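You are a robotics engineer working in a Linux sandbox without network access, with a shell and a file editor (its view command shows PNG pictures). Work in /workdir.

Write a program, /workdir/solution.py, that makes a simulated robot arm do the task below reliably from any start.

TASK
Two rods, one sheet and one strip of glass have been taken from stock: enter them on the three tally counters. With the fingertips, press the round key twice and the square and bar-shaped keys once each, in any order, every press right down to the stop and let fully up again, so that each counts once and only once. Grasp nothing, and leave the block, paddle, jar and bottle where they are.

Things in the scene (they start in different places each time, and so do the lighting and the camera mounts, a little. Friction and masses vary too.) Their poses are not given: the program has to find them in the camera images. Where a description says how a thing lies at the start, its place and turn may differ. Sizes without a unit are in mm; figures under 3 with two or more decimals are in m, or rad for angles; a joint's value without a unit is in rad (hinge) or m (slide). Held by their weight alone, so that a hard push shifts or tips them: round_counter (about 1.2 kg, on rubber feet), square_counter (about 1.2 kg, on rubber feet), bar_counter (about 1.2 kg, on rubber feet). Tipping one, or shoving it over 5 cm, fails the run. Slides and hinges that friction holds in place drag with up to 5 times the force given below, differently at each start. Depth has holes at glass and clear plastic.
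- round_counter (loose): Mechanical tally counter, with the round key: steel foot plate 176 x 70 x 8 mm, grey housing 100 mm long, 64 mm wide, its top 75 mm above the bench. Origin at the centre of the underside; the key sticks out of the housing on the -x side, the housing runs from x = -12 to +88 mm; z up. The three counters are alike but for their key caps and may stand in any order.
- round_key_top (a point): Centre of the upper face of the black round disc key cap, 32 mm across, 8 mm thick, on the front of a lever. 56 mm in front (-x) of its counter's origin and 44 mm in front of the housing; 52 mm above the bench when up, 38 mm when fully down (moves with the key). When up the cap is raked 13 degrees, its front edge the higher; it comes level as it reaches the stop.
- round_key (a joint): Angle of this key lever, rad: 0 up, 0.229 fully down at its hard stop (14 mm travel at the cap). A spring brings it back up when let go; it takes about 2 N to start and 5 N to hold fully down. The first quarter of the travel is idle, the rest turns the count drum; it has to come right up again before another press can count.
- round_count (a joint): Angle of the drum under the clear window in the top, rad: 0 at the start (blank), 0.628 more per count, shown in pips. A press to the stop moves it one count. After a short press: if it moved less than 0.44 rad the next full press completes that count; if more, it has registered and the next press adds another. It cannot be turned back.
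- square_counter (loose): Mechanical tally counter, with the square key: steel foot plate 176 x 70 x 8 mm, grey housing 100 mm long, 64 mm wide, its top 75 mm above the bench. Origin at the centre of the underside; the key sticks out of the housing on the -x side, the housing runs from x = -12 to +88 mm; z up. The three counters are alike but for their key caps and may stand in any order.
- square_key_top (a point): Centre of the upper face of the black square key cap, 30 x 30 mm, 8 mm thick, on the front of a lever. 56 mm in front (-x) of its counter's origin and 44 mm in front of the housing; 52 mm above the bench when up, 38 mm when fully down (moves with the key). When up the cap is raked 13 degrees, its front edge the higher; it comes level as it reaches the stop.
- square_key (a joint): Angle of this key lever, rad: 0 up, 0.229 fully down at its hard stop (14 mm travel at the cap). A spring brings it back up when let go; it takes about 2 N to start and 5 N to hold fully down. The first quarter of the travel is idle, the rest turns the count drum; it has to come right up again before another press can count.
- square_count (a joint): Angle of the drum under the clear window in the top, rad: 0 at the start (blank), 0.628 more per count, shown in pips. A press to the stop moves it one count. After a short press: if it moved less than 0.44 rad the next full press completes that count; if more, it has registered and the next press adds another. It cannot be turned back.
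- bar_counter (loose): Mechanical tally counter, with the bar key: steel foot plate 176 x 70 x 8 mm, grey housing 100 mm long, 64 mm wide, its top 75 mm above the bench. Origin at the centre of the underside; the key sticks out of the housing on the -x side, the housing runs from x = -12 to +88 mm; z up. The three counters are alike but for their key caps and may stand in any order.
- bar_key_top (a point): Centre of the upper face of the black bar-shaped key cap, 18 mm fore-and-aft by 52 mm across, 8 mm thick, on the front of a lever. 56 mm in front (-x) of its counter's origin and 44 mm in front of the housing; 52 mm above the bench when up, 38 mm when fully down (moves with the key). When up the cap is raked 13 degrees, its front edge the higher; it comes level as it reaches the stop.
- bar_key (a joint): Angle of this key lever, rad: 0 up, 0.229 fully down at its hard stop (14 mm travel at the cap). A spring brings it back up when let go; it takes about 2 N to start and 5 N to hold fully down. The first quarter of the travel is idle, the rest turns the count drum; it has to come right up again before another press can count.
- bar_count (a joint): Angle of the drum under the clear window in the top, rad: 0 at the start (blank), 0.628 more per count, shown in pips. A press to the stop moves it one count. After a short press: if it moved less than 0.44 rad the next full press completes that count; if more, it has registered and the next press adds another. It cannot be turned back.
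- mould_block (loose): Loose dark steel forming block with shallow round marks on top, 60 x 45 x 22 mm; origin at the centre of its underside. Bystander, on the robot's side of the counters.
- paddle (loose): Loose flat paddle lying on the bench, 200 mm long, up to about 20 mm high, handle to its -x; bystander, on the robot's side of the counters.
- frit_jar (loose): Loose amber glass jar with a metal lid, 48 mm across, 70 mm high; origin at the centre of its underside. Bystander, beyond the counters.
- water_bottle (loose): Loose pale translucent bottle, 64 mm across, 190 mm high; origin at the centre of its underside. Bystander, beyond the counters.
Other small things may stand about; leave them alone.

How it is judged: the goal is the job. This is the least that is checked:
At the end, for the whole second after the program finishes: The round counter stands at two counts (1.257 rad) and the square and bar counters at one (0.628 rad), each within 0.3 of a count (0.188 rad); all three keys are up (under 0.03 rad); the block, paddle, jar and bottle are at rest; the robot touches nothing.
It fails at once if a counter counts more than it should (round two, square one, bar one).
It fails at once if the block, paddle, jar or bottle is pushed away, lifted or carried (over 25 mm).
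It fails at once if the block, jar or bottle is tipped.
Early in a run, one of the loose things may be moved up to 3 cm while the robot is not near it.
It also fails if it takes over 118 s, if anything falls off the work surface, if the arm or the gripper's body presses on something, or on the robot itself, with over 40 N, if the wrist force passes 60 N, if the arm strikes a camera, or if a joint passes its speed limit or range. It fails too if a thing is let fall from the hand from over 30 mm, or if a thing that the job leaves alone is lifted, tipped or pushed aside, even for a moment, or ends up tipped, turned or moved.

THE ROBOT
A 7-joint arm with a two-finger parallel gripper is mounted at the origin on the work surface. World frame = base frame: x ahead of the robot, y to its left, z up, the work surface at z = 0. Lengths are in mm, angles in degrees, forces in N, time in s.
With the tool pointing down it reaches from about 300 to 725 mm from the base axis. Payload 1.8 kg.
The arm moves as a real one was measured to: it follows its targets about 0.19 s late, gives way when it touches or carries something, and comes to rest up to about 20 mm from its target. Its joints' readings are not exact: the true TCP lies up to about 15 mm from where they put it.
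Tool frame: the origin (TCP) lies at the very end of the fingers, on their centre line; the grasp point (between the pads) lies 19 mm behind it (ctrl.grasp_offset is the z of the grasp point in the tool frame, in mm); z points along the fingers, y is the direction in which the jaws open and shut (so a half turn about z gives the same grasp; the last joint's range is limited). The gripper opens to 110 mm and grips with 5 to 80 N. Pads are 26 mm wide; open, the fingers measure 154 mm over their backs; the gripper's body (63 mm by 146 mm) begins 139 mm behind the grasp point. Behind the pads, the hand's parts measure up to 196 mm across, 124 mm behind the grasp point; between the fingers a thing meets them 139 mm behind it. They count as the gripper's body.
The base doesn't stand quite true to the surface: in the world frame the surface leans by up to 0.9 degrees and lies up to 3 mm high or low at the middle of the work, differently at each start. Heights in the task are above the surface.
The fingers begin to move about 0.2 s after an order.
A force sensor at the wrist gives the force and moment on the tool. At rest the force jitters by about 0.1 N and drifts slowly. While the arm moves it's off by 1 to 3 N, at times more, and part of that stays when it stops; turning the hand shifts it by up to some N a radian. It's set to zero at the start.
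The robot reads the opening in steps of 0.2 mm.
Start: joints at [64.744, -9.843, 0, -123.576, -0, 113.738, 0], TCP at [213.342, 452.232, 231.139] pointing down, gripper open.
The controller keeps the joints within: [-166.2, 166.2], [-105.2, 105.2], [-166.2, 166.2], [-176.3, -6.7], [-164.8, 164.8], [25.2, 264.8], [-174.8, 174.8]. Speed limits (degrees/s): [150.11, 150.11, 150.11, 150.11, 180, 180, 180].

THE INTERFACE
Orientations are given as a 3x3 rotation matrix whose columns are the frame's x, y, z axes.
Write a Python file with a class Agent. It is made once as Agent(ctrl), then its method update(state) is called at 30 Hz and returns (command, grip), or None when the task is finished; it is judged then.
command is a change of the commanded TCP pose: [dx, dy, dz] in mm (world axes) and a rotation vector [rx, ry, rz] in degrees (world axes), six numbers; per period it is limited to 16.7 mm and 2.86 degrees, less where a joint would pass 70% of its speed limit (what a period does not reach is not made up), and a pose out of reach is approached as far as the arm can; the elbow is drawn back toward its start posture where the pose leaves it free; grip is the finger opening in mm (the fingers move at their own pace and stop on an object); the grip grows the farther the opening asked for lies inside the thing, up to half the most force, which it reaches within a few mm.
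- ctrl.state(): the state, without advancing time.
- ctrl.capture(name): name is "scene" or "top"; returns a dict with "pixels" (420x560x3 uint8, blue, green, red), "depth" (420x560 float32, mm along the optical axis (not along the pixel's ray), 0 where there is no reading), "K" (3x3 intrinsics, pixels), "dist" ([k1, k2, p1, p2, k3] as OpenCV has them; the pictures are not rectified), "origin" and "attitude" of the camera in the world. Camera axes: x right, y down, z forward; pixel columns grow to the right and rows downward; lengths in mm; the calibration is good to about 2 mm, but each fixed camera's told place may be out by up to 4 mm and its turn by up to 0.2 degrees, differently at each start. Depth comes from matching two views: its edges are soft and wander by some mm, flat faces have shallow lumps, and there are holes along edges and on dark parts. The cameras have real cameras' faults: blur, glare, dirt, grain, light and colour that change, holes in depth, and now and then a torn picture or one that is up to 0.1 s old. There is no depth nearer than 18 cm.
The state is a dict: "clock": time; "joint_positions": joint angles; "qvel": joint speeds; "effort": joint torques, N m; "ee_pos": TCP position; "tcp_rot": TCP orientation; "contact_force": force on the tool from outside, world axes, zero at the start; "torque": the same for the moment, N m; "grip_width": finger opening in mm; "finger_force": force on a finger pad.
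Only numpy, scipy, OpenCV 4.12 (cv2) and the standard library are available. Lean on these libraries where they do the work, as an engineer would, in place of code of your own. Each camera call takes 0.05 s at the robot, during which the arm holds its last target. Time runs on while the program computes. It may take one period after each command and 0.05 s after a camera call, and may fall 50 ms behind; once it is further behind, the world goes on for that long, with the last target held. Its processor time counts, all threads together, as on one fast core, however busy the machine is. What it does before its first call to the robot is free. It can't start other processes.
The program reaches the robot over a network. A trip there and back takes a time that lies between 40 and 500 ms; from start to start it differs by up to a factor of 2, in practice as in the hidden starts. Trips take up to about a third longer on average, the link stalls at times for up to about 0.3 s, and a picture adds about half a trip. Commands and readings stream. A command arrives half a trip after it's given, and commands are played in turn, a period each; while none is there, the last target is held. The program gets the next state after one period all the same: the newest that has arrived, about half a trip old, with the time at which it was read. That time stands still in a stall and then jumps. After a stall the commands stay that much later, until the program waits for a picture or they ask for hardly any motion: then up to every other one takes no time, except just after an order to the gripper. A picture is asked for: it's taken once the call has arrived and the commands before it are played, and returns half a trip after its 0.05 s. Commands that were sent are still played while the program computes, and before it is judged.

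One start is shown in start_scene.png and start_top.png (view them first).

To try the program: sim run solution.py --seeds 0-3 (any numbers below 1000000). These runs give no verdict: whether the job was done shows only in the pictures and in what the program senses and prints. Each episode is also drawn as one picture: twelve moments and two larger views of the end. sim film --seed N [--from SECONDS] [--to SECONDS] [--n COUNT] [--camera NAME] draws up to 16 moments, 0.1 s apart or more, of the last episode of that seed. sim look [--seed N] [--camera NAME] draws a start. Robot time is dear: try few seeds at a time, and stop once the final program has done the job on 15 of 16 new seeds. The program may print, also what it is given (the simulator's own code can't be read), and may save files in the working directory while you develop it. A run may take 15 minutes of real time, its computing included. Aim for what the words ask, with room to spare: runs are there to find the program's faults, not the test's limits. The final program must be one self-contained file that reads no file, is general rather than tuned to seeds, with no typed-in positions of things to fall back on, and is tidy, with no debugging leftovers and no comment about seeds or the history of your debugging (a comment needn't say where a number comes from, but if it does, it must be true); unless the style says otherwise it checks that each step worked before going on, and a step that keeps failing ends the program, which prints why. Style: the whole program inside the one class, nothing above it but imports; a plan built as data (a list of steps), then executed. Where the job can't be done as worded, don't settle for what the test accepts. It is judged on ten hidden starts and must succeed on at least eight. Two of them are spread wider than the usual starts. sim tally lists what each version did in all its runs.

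View /workdir/start_scene.png

View /workdir/start_top.png

```bash
cd /workdir; ls -la; sim --help; sim run --help; sim look --help; sim film --help; python3 -V; nproc
```

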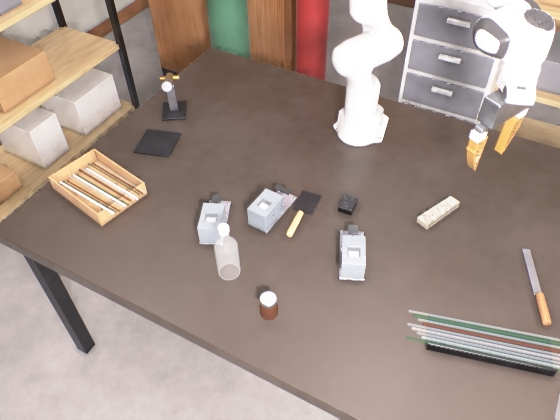

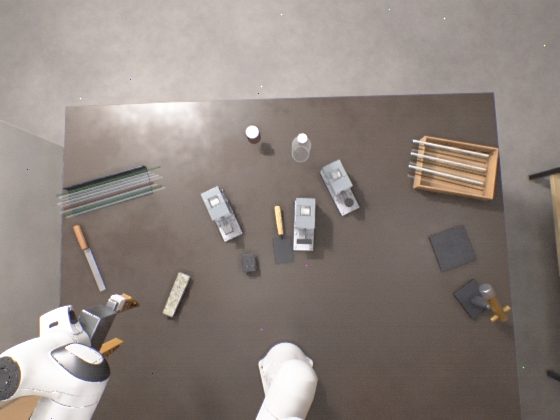

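```text
total 536
drwxr-xr-x  3 agent agent   4096 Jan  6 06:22 .
drwxr-xr-x 23 root  root    4096 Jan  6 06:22 ..
drwxr-xr-x  2 agent agent   4096 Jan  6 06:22 pics
-rw-r--r--  1 agent agent 236411 Jan  1  1970 start_scene.png
-rw-r--r--  1 agent agent 298502 Jan  1  1970 start_top.png
usage: sim [-h] {run,look,film,tally} ...

positional arguments:
  {run,look,film,tally}

options:
  -h, --help            show this help message and exit
usage: sim run [-h] [--seeds SEEDS] [--film] program

positional arguments:
  program

options:
  -h, --help     show this help message and exit
  --seeds SEEDS
  --film
usage: sim look [-h] [--seed SEED] [--camera CAMERA]

options:
  -h, --help       show this help message and exit
  --seed SEED
  --camera CAMERA
usage: sim film [-h] [--seed SEED] [--from START] [--to STOP] [--n N]
                [--camera CAMERA]

options:
  -h, --help       show this help message and exit
  --seed SEED
  --from START
  --to STOP
  --n N
  --camera CAMERA
Python 3.13.15
4
```

```bash
cd /workdir; mkdir -p data; cat > grab.py <<'E'
import numpy as np, pickle, os, time
class Agent:
    def __init__(s, ctrl):
        s.c=ctrl
    def update(s, st):
        out={'state':st,'top':[],'scene':[]}
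        for i in range(5):
            for n in ('top','scene'):
                out[n].append(s.c.capture(n))
                print(n, s.c.state()['clock'])
        k=len(os.listdir('data'))
        pickle.dump(out,open('data/g%d_%d.pkl'%(k,os.getpid()),'wb'))
        print(st, {k:v for k,v in out['top'][0].items() if k not in('pixels','depth')},{k:v for k,v in out['scene'][0].items() if k not in('pixels','depth')}, s.c.grasp_offset, dir(s.c))
        return None
E
time sim run grab.py --seeds 0-3; ls data pics
```

```text
seed 0: ran (7.84 s)
  peaks (forces smoothed over 0.04 s; joint_speed as a share of its limit): {'wrist_N': 0.04, 'joint_speed': 0.0}
  printed:
    top 0.475
    scene 1.1167
    top 1.7417
    scene 2.3917
    top 3.0417
    scene 3.7
    top 4.3667
    scene 5.0
    top 5.65
    scene 6.325
    {'clock': 0.0, 'joint_positions': array([ 6.47431352e+01, -9.90283785e+00,  2.09413125e-03, -1.23809604e+02,
            4.72411116e-07,  1.13748786e+02,  2.08526654e-03]), 'qvel': array([-0.04604043, -0.01906692, -0.0353225 , -0.00139902,  0.01191007,
            0.05471812, -0.00637835]), 'effort': array([ -0.11483346, -27.32523203,  -0.30150667,  25.47885687,
             0.73855044,   2.70033506,   0.06715112]), 'ee_pos': array([212.66298211, 450.81059348, 229.7448899 ]), 'tcp_rot': array([[ 4.26675853e-01,  9.04403862e-01, -1.17069582e-03],
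           [ 9.04400417e-01, -4.26677459e-01, -2.49640635e-03],
           [-2.75726906e-03,  6.37851585e-06, -9.99996199e-01]]), 'contact_force': array([0., 0., 0.]), 'torque': array([-0.00177499, -0.00114813, -0.00266987]), 'finger_force': 0.0, 'grip_width': 110.4} {'K': array([[343.6125 ,   0.     , 283.945  ],
           [  0.     , 343.0525 , 212.02875],
           [  0.     ,   0.     ,   1.     ]]), 'dist': array([-5.397e-02,  6.045e-02, -7.000e-05,  4.300e-04, -1.970e-02]), 'origin': array([ 420.74827021,  -48.79747213, 1198.97581612]), 'attitude': array([[-0.00592337, -0.9949666 ,  0.10003193],
           [-0.99996369,  0.00650639,  0.00550305],
           [-0.0061262 , -0.0999957 , -0.99496901]])} {'K': array([[539.58333333,   0.        , 279.5       ],
           [  0.        , 539.58333333, 209.5       ],
           [  0.        ,   0.        ,   1.        ]]), 'dist': array([0., 0., 0., 0., 0.]), 'origin': array([1428.96747209,  516.14553133, 1242.7381825 ]), 'attitude': array([[-0.52462634,  0.63070089, -0.57182479],
           [ 0.85122438,  0.39932459, -0.3405245 ],
           [ 0.01357459, -0.66539933, -0.74636417]])} -18.9 ['MotionError', '__class__', '__delattr__', '__dict__', '__dir__', '__doc__', '__eq__', '__format__', '__ge__', '__getattribute__', '__getstate__', '__gt__', '__hash__', '__init__', '__init_subclass__', '__le__', '__lt__', '__module__', '__ne__', '__new__', '__reduce__', '__reduce_ex__', '__repr__', '__setattr__', '__sizeof__', '__str__', '__subclasshook__', '__weakref__', 'capture', 'grasp_offset', 'state']
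seed 1: ran (7.07 s)
  peaks (forces smoothed over 0.04 s; joint_speed as a share of its limit): {'wrist_N': 0.04, 'joint_speed': 0.0}
  printed:
    top 0.4083
    scene 0.95
    top 1.55
    scene 2.125
    top 2.675
    scene 3.2917
    top 3.875
    scene 4.4583
    top 5.0
    scene 5.6
    {'clock': 0.0, 'joint_positions': array([ 6.47444530e+01, -9.90084493e+00,  2.57608010e-04, -1.23810280e+02,
            3.77776688e-04,  1.13752333e+02, -5.59378004e-04]), 'qvel': array([-0.03469758,  0.00059418,  0.05513464,  0.04420344,  0.02783578,
            0.02711945,  0.01733415]), 'effort': array([ -0.31524009, -26.92191293,  -0.53469057,  25.57576498,
             0.73767823,   2.74546551,   0.06651113]), 'ee_pos': array([212.67016016, 450.82149967, 229.72737867]), 'tcp_rot': array([[ 4.26644265e-01,  9.04418759e-01, -1.17461658e-03],
           [ 9.04415365e-01, -4.26645882e-01, -2.47761433e-03],
           [-2.74194621e-03, -5.28133754e-06, -9.99996241e-01]]), 'contact_force': array([0., 0., 0.]), 'torque': array([ 0.00263465, -0.00602797,  0.00178343]), 'finger_force': 0.0, 'grip_width': 110.4} {'K': array([[343.6125 ,   0.     , 283.945  ],
           [  0.     , 343.0525 , 212.02875],
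           [  0.     ,   0.     ,   1.     ]]), 'dist': array([-5.397e-02,  6.045e-02, -7.000e-05,  4.300e-04, -1.970e-02]), 'origin': array([ 420.56116266,  -27.96617398, 1220.33021637]), 'attitude': array([[-2.01654468e-02, -9.95060221e-01,  9.72034504e-02],
           [-9.99796523e-01,  2.01201049e-02, -1.44673403e-03],
           [-5.16156134e-04, -9.72128458e-02, -9.95263481e-01]])} {'K': array([[539.58333333,   0.        , 279.5       ],
           [  0.        , 539.58333333, 209.5       ],
           [  0.        ,   0.        ,   1.        ]]), 'dist': array([0., 0., 0., 0., 0.]), 'origin': array([1445.38344119,  505.48478829, 1187.35469207]), 'attitude': array([[-0.50294104,  0.62902279, -0.59277368],
           [ 0.86424467,  0.37508866, -0.33524565],
           [ 0.01146553, -0.68091029, -0.73227707]])} -18.9 ['MotionError', '__class__', '__delattr__', '__dict__', '__dir__', '__doc__', '__eq__', '__format__', '__ge__', '__getattribute__', '__getstate__', '__gt__', '__hash__', '__init__', '__init_subclass__', '__le__', '__lt__', '__module__', '__ne__', '__new__', '__reduce__', '__reduce_ex__', '__repr__', '__setattr__', '__sizeof__', '__str__', '__subclasshook__', '__weakref__', 'capture', 'grasp_offset', 'state']
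seed 2: ran (8.02 s)
  peaks (forces smoothed over 0.04 s; joint_speed as a share of its limit): {'wrist_N': 0.06, 'joint_speed': 0.0}
  printed:
    top 0.4583
    scene 1.1333
    top 1.8
    scene 2.4917
    top 3.175
    scene 3.8417
    top 4.5083
    scene 5.1833
    top 5.8583
    scene 6.5167
    {'clock': 0.0, 'joint_positions': array([ 6.47462614e+01, -9.90176820e+00,  8.63832506e-04, -1.23809839e+02,
           -1.07246827e-03,  1.13753260e+02,  3.28741809e-04]), 'qvel': array([ 0.0104348 ,  0.03458574,  0.03695038, -0.0154027 ,  0.02370821,
            0.01769996,  0.00558639]), 'effort': array([ -0.06494508, -27.41472217,  -0.25041954,  25.45772937,
             0.74267042,   2.69113311,   0.05880189]), 'ee_pos': array([212.66241006, 450.83687331, 229.7404457 ]), 'tcp_rot': array([[ 4.26611142e-01,  9.04434434e-01, -1.13485926e-03],
           [ 9.04431110e-01, -4.26612651e-01, -2.45216789e-03],
           [-2.70197040e-03,  1.97201190e-05, -9.99996349e-01]]), 'contact_force': array([0., 0., 0.]), 'torque': array([ 0.00066353,  0.00346167, -0.00188536]), 'finger_force': 0.0, 'grip_width': 110.4} {'K': array([[343.6125 ,   0.     , 283.945  ],
           [  0.     , 343.0525 , 212.02875],
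           [  0.     ,   0.     ,   1.     ]]), 'dist': array([-5.397e-02,  6.045e-02, -7.000e-05,  4.300e-04, -1.970e-02]), 'origin': array([ 411.85744957,  -23.77189875, 1221.34203148]), 'attitude': array([[ 0.01482778, -0.99416251,  0.10686925],
           [-0.99975482, -0.01649867, -0.0147677 ],
           [ 0.01644469, -0.10662407, -0.99416341]])} {'K': array([[539.58333333,   0.        , 279.5       ],
           [  0.        , 539.58333333, 209.5       ],
           [  0.        ,   0.        ,   1.        ]]), 'dist': array([0., 0., 0., 0., 0.]), 'origin': array([1445.34518441,  518.27450332, 1231.04748843]), 'attitude': array([[-0.51532705,  0.64001782, -0.56992562],
           [ 0.8569444 ,  0.37770739, -0.35068992],
           [-0.00918267, -0.66911457, -0.74310253]])} -18.9 ['MotionError', '__class__', '__delattr__', '__dict__', '__dir__', '__doc__', '__eq__', '__format__', '__ge__', '__getattribute__', '__getstate__', '__gt__', '__hash__', '__init__', '__init_subclass__', '__le__', '__lt__', '__module__', '__ne__', '__new__', '__reduce__', '__reduce_ex__', '__repr__', '__setattr__', '__sizeof__', '__str__', '__subclasshook__', '__weakref__', 'capture', 'grasp_offset', 'state']
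seed 3: ran (8.86 s)
  peaks (forces smoothed over 0.04 s; joint_speed as a share of its limit): {'wrist_N': 0.03, 'joint_speed': 0.0}
  printed:
    top 0.5083
    scene 1.25
    top 1.9917
    scene 2.7417
    top 3.475
    scene 4.25
    top 5.0333
    scene 5.7667
    top 6.5833
    scene 7.3083
    {'clock': 0.0, 'joint_positions': array([ 6.47449758e+01, -9.90209606e+00, -3.47522720e-03, -1.23810027e+02,
            2.16939942e-03,  1.13751451e+02,  7.47446297e-04]), 'qvel': array([-0.00644344,  0.02824389, -0.01180815, -0.03581281, -0.0006123 ,
           -0.01599059,  0.01209873]), 'effort': array([  0.31677698, -27.40164207,   0.19241521,  25.4516    ,
             0.76638535,   2.69577419,   0.06753596]), 'ee_pos': array([212.68540171, 450.81296546, 229.73900736]), 'tcp_rot': array([[ 4.26726060e-01,  9.04380127e-01, -1.20613531e-03],
           [ 9.04376808e-01, -4.26727762e-01, -2.45073294e-03],
           [-2.73108559e-03, -4.50091948e-05, -9.99996270e-01]]), 'contact_force': array([0., 0., 0.]), 'torque': array([-0.00175348, -0.00243765, -0.00372759]), 'finger_force': 0.0, 'grip_width': 110.4} {'K': array([[343.6125 ,   0.     , 283.945  ],
           [  0.     , 343.0525 , 212.02875],
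           [  0.     ,   0.     ,   1.     ]]), 'dist': array([-5.397e-02,  6.045e-02, -7.000e-05,  4.300e-04, -1.970e-02]), 'origin': array([ 410.1597587 ,  -33.25415828, 1219.45511809]), 'attitude': array([[ 0.02346608, -0.99569299,  0.08969291],
           [-0.99963443, -0.02216413,  0.0154843 ],
           [-0.01342965, -0.09002347, -0.99584909]])} {'K': array([[539.58333333,   0.        , 279.5       ],
           [  0.        , 539.58333333, 209.5       ],
           [  0.        ,   0.        ,   1.        ]]), 'dist': array([0., 0., 0., 0., 0.]), 'origin': array([1428.82443243,  509.83849948, 1238.12027864]), 'attitude': array([[-0.51599714,  0.64624   , -0.56224622],
           [ 0.85653871,  0.3820574 , -0.34694896],
           [-0.00940196, -0.66061032, -0.7506701 ]])} -18.9 ['MotionError', '__class__', '__delattr__', '__dict__', '__dir__', '__doc__', '__eq__', '__format__', '__ge__', '__getattribute__', '__getstate__', '__gt__', '__hash__', '__init__', '__init_subclass__', '__le__', '__lt__', '__module__', '__ne__', '__new__', '__reduce__', '__reduce_ex__', '__repr__', '__setattr__', '__sizeof__', '__str__', '__subclasshook__', '__weakref__', 'capture', 'grasp_offset', 'state']
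4 run
data:
g0_884.pkl
g1_885.pkl
g2_889.pkl
g3_888.pkl

pics:

real	0m53.461s
user	0m0.064s
sys	0m0.020s
```

```bash
cd /workdir; cat > v1.py <<'E'
import pickle,glob,cv2,numpy as np
rows=[];rows2=[]
for f in sorted(glob.glob('data/g*')):
    d=pickle.load(open(f,'rb'))
    for name,R,(x0,y0) in(('top',rows,(180,120)),('scene',rows2,(180,170))):
        c=d[name][0]
        im=c['pixels'][y0:y0+160,x0:x0+210]
        K=c['K'];v,u=np.mgrid[:420,:560]
        r=cv2.undistortPoints(np.stack([u,v],-1).reshape(-1,1,2).astype(np.float32),K,c['dist']).reshape(420,560,2)
        P=np.dstack([r,np.ones((420,560))])*c['depth'][...,None]@c['attitude'].T+c['origin']
        z=P[...,2][y0:y0+160,x0:x0+210]
        zz=cv2.applyColorMap(np.clip((z+10)*2.5,0,255).astype(np.uint8),cv2.COLORMAP_TURBO);zz[c['depth'][y0:y0+160,x0:x0+210]==0]=0
        R.append(np.hstack([cv2.resize(im,None,fx=4,fy=4,interpolation=cv2.INTER_CUBIC),cv2.resize(zz,None,fx=4,fy=4,interpolation=cv2.INTER_NEAREST)]))
cv2.imwrite('a.png',np.vstack(rows[:2]));cv2.imwrite('b.png',np.vstack(rows[2:]));cv2.imwrite('c.png',np.vstack(rows2[:2]))
E
python3 v1.py
```

View /workdir/a.png

View /workdir/b.png

View /workdir/c.png

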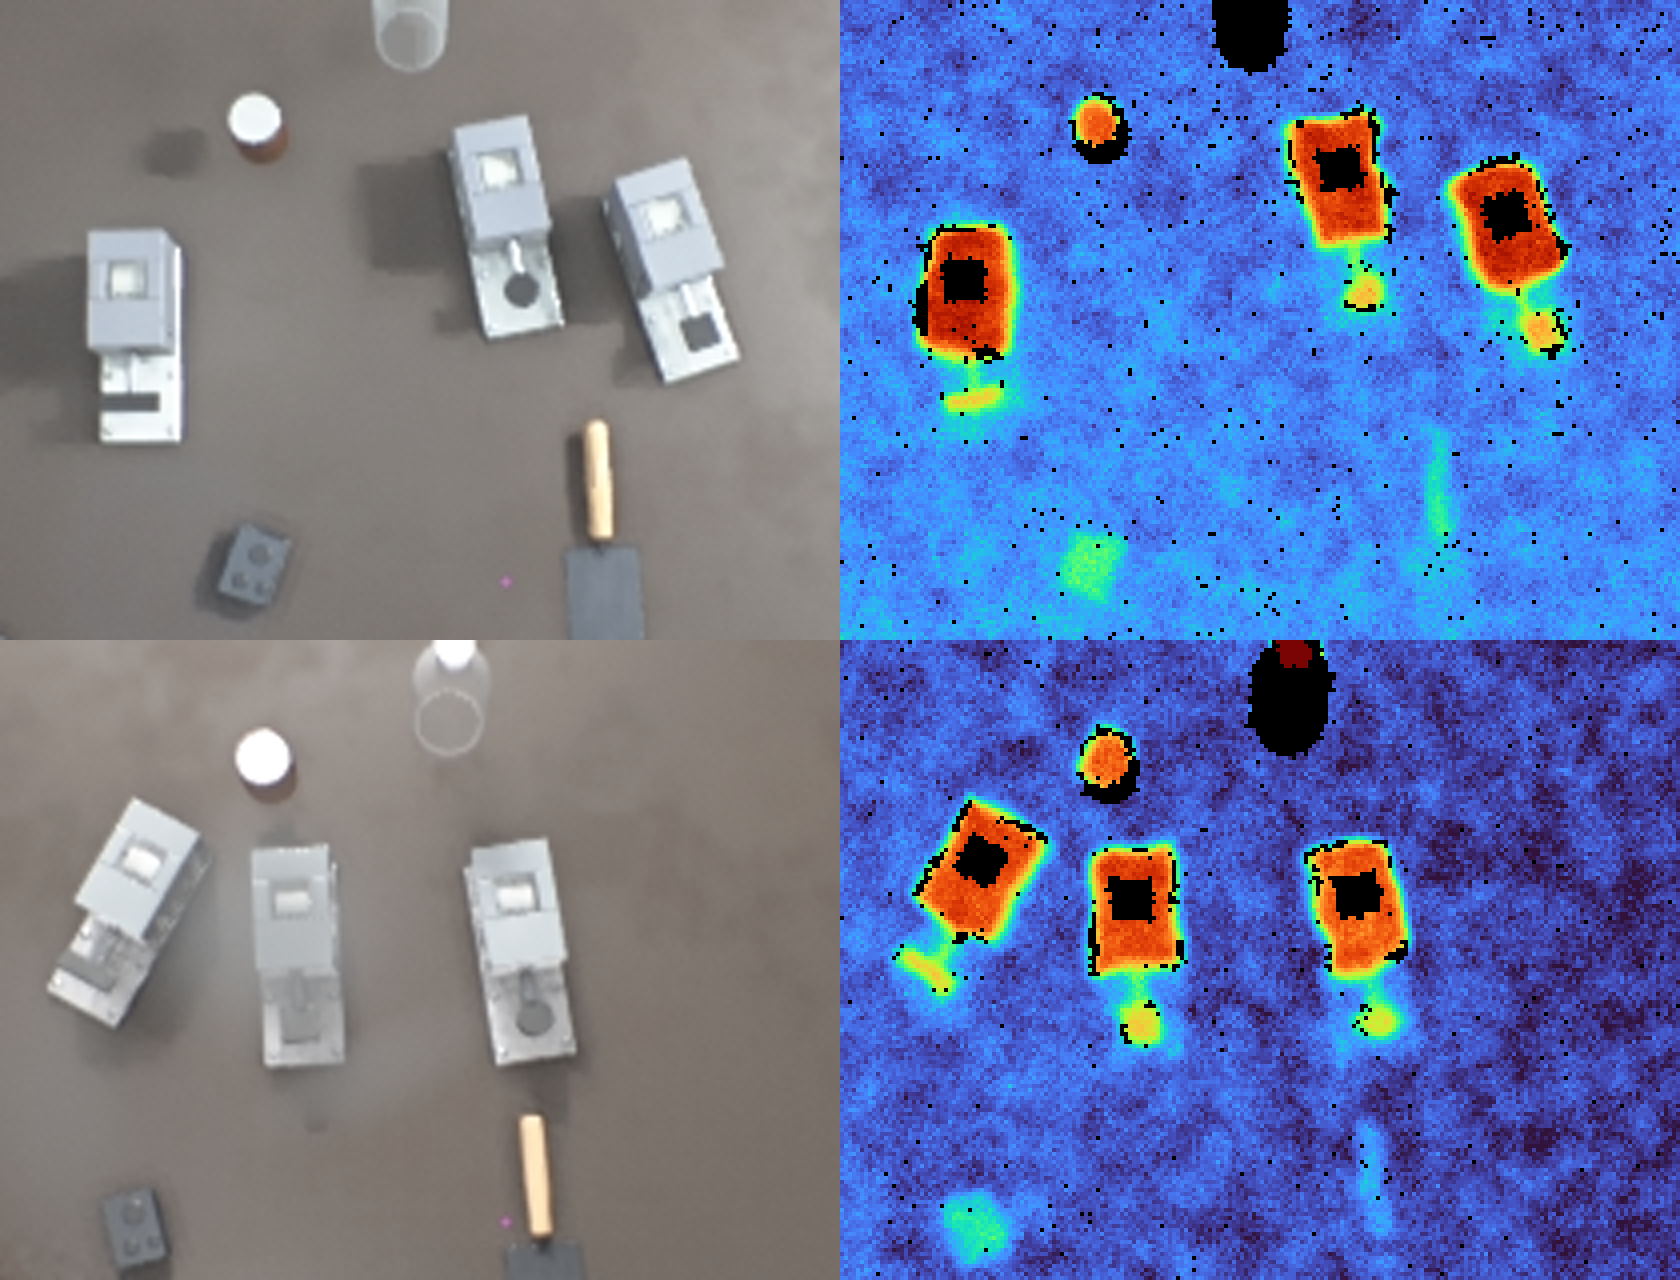

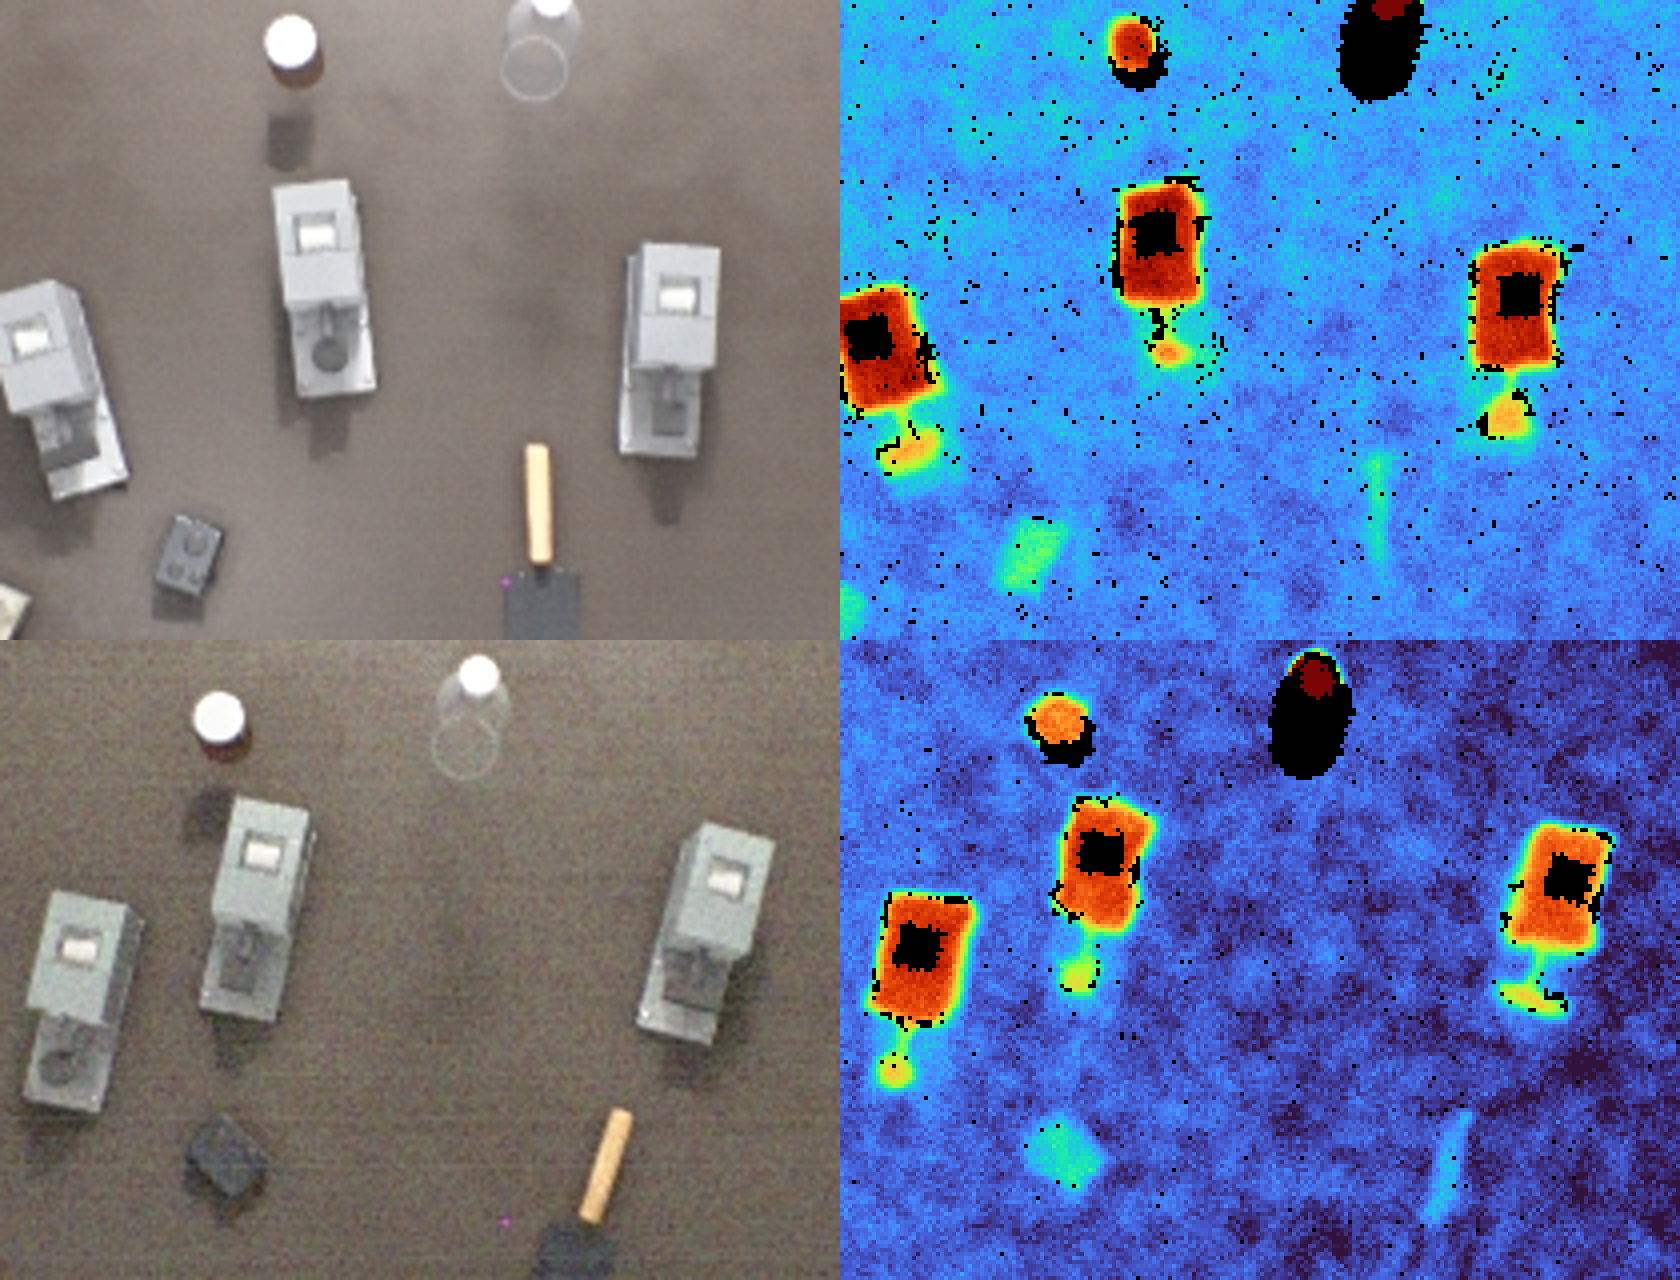

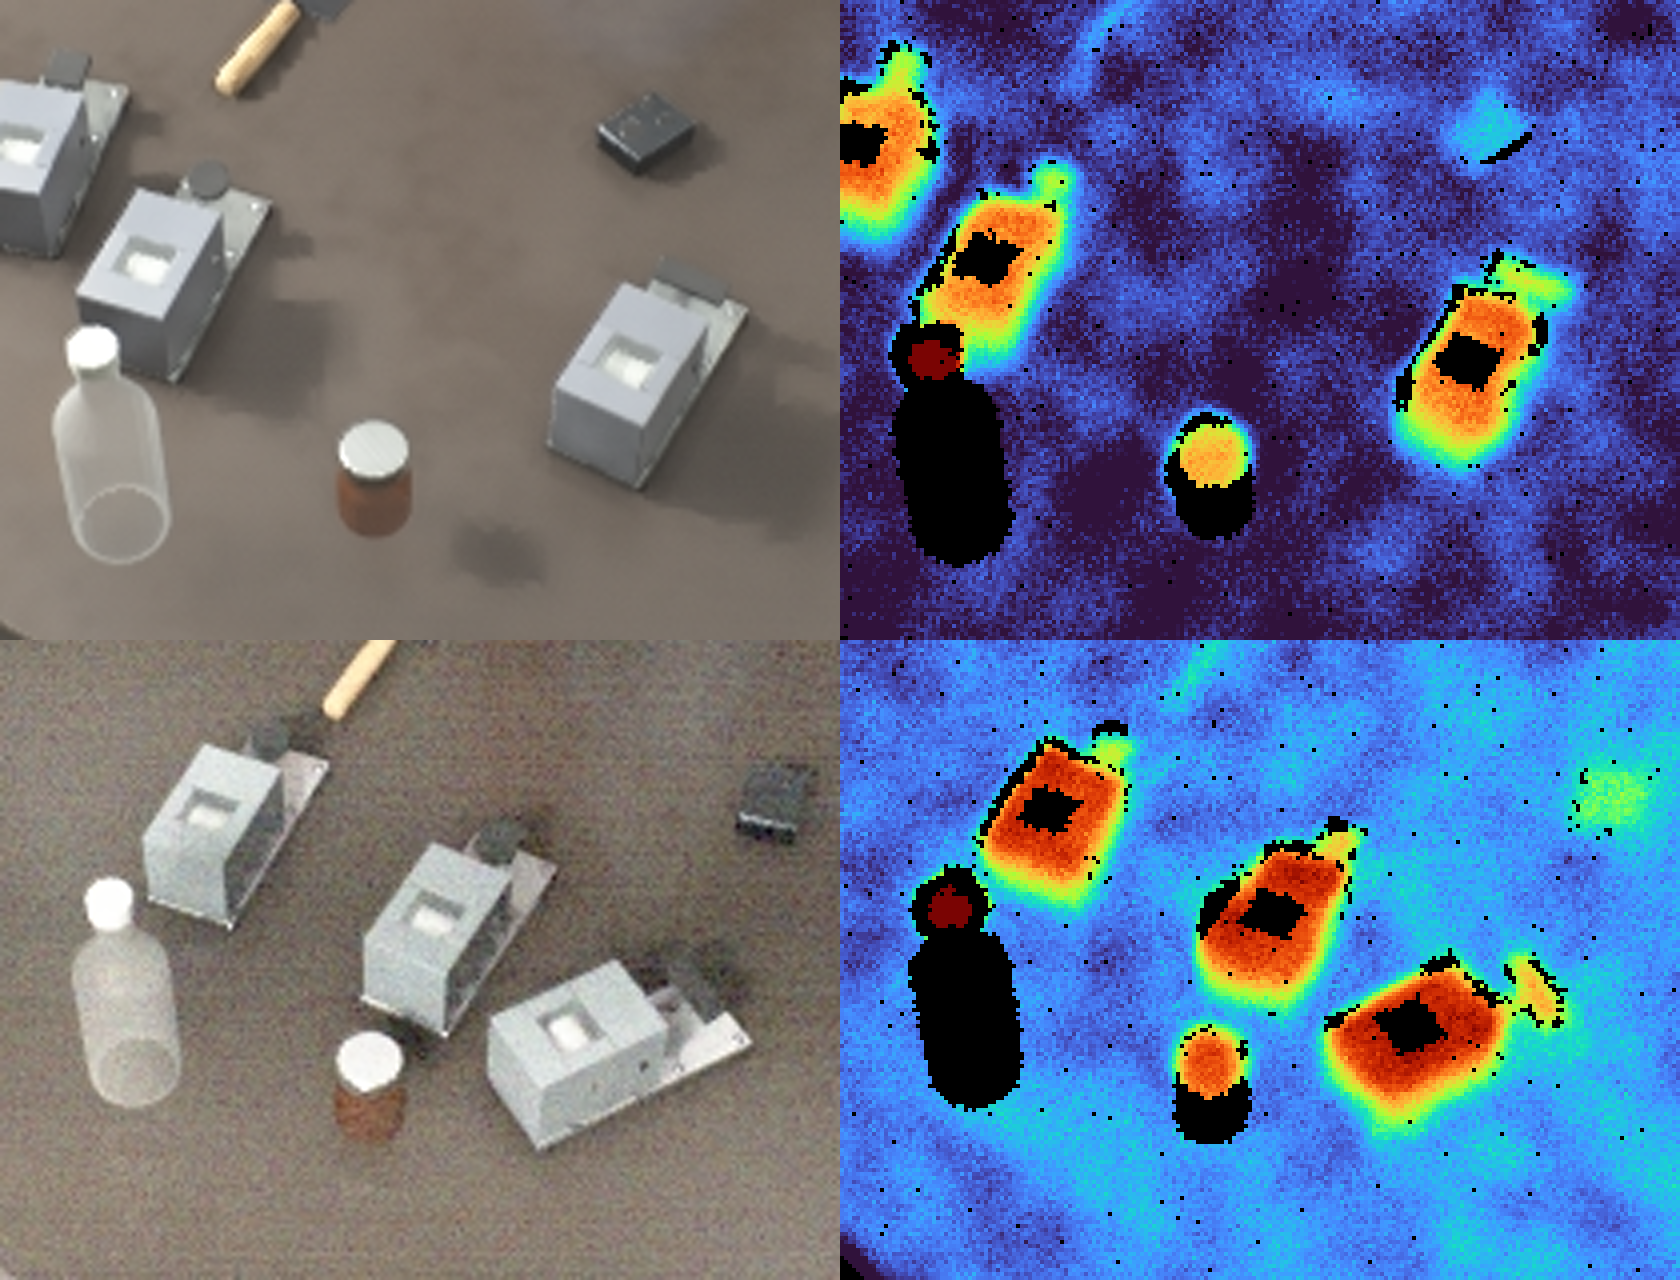

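```bash
cd /workdir; cat > v2.py <<'E'
import pickle,glob,cv2,numpy as np
from scipy import ndimage as ni
def cloud(c,depth):
    K=c['K'];v,u=np.mgrid[:420,:560]
    r=cv2.undistortPoints(np.stack([u,v],-1).reshape(-1,1,2).astype(np.float32),K,c['dist']).reshape(420,560,2)
    return np.dstack([r,np.ones((420,560))])*depth[...,None]@c['attitude'].T+c['origin']
def proj(c,P):
    R=c['attitude'].T
    return cv2.projectPoints(P.reshape(-1,3).astype(float),cv2.Rodrigues(R)[0],-R@c['origin'],c['K'],c['dist'])[0].reshape(P.shape[:-1]+(2,))
rows=[]
for f in sorted(glob.glob('data/g*')):
    d=pickle.load(open(f,'rb'))
    c=d['top'][0]
    D=np.array([x['depth'] for x in d['top']]);D[D==0]=np.nan
    print('temporal depth sd',np.nanmedian(np.nanstd(D,0)), [np.round(x['pixels'].mean((0,1)),1) for x in d['top']])
    dep=np.nan_to_num(np.nanmedian(D,0))
    P=cloud(c,dep)
    m=(dep>0)&(P[...,2]>60)&(P[...,2]<95)&(P[...,0]>300)&(abs(P[...,1])<400)
    L,n=ni.label(ni.binary_fill_holes(ni.binary_opening(m,iterations=1)))
    row=[];row2=[]
    for i in range(1,n+1):
        k=(L==i)&m
        if k.sum()<300: continue
        (cx,cy),(w,h),a=cv2.minAreaRect(P[k][:,:2].astype(np.float32))
        if w<h:a+=90
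        a=np.radians((a+90)%180-90)
        print(cx,cy,w,h,np.degrees(a),np.median(P[k][:,2]))
        X,Y=np.meshgrid(np.arange(60,-150,-.75),np.arange(55,-55,-.75),indexing='ij')
        G=np.stack([cx+X*np.cos(a)-Y*np.sin(a),cy+X*np.sin(a)+Y*np.cos(a),X*0+52],-1)
        for nm in('top','scene'):
            im=np.mean([x['pixels'] for x in d[nm]],0).astype(np.float32)
            uv=proj(d[nm][0],G).astype(np.float32)
            row.append(np.clip((cv2.remap(im,uv,None,cv2.INTER_CUBIC)-40)*1.4,0,255))
    rows.append(np.hstack(row))
cv2.imwrite('a.png',cv2.resize(np.vstack(rows),None,fx=1.5,fy=1.5))
E
python3 v2.py 2>/dev/null
```

View /workdir/a.png

```text
temporal depth sd 3.107348 [array([140.5, 144.3, 145.3]), array([139.3, 143.1, 144.1]), array([138.8, 142.6, 143.6]), array([140.6, 144.4, 145.5]), array([140.5, 144.3, 145.4])]
698.2615356445312 -102.03395080566406 106.04431915283203 67.56842803955078 8.385281562805176 76.8375495196808
653.9012451171875 -246.88433837890625 102.21446990966797 68.931640625 15.362920761108398 78.35737187924542
605.7224731445312 218.22682189941406 68.87154388427734 108.23316955566406 -0.26821136474609375 79.45741199038719
temporal depth sd 3.0629542 [array([140.2, 144.9, 152. ]), array([140.8, 145.5, 152.7]), array([140.8, 145.5, 152.7]), array([141.3, 146. , 153.2]), array([140.8, 145.5, 152.7])]
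652.9718627929688 192.120361328125 67.6370620727539 101.85399627685547 -27.17745590209961 74.2488722431824
622.4662475585938 -127.79031372070312 101.47291564941406 63.450748443603516 12.886549949645996 70.67912318236927
621.0911254882812 60.00029754638672 95.97396850585938 62.990760803222656 3.0987608432769775 73.81090601601784
temporal depth sd 3.051848 [array([134.7, 139.6, 146.7]), array([135.2, 140.1, 147.2]), array([135.1, 140. , 147.2]), array([135.3, 140.2, 147.3]), array([137.1, 142. , 149.2])]
620.4299926757812 72.02333068847656 107.1064224243164 63.633453369140625 5.211441993713379 82.46486368034175
572.67431640625 -231.44223022460938 67.311767578125 102.52391815185547 -5.173248291015626 80.91812977085601
526.9379272460938 309.0954895019531 100.27980041503906 72.8919448852539 16.195205688476562 82.54111440052145
temporal depth sd 3.2074776 [array([119.4, 129.4, 136.9]), array([120.3, 130.4, 137.8]), array([120.5, 130.5, 138. ]), array([118.6, 128.6, 136. ]), array([120.9, 131. , 138.5])]
660.2518920898438 96.5933837890625 64.09178924560547 101.43689727783203 -9.810317993164062 74.00195633125327
646.5422973632812 -300.81072998046875 62.33686828613281 96.77154541015625 -11.670555114746094 71.30133382243662
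576.9766235351562 246.71873474121094 69.37916564941406 102.3013916015625 -10.026573181152344 75.70338559934146
```

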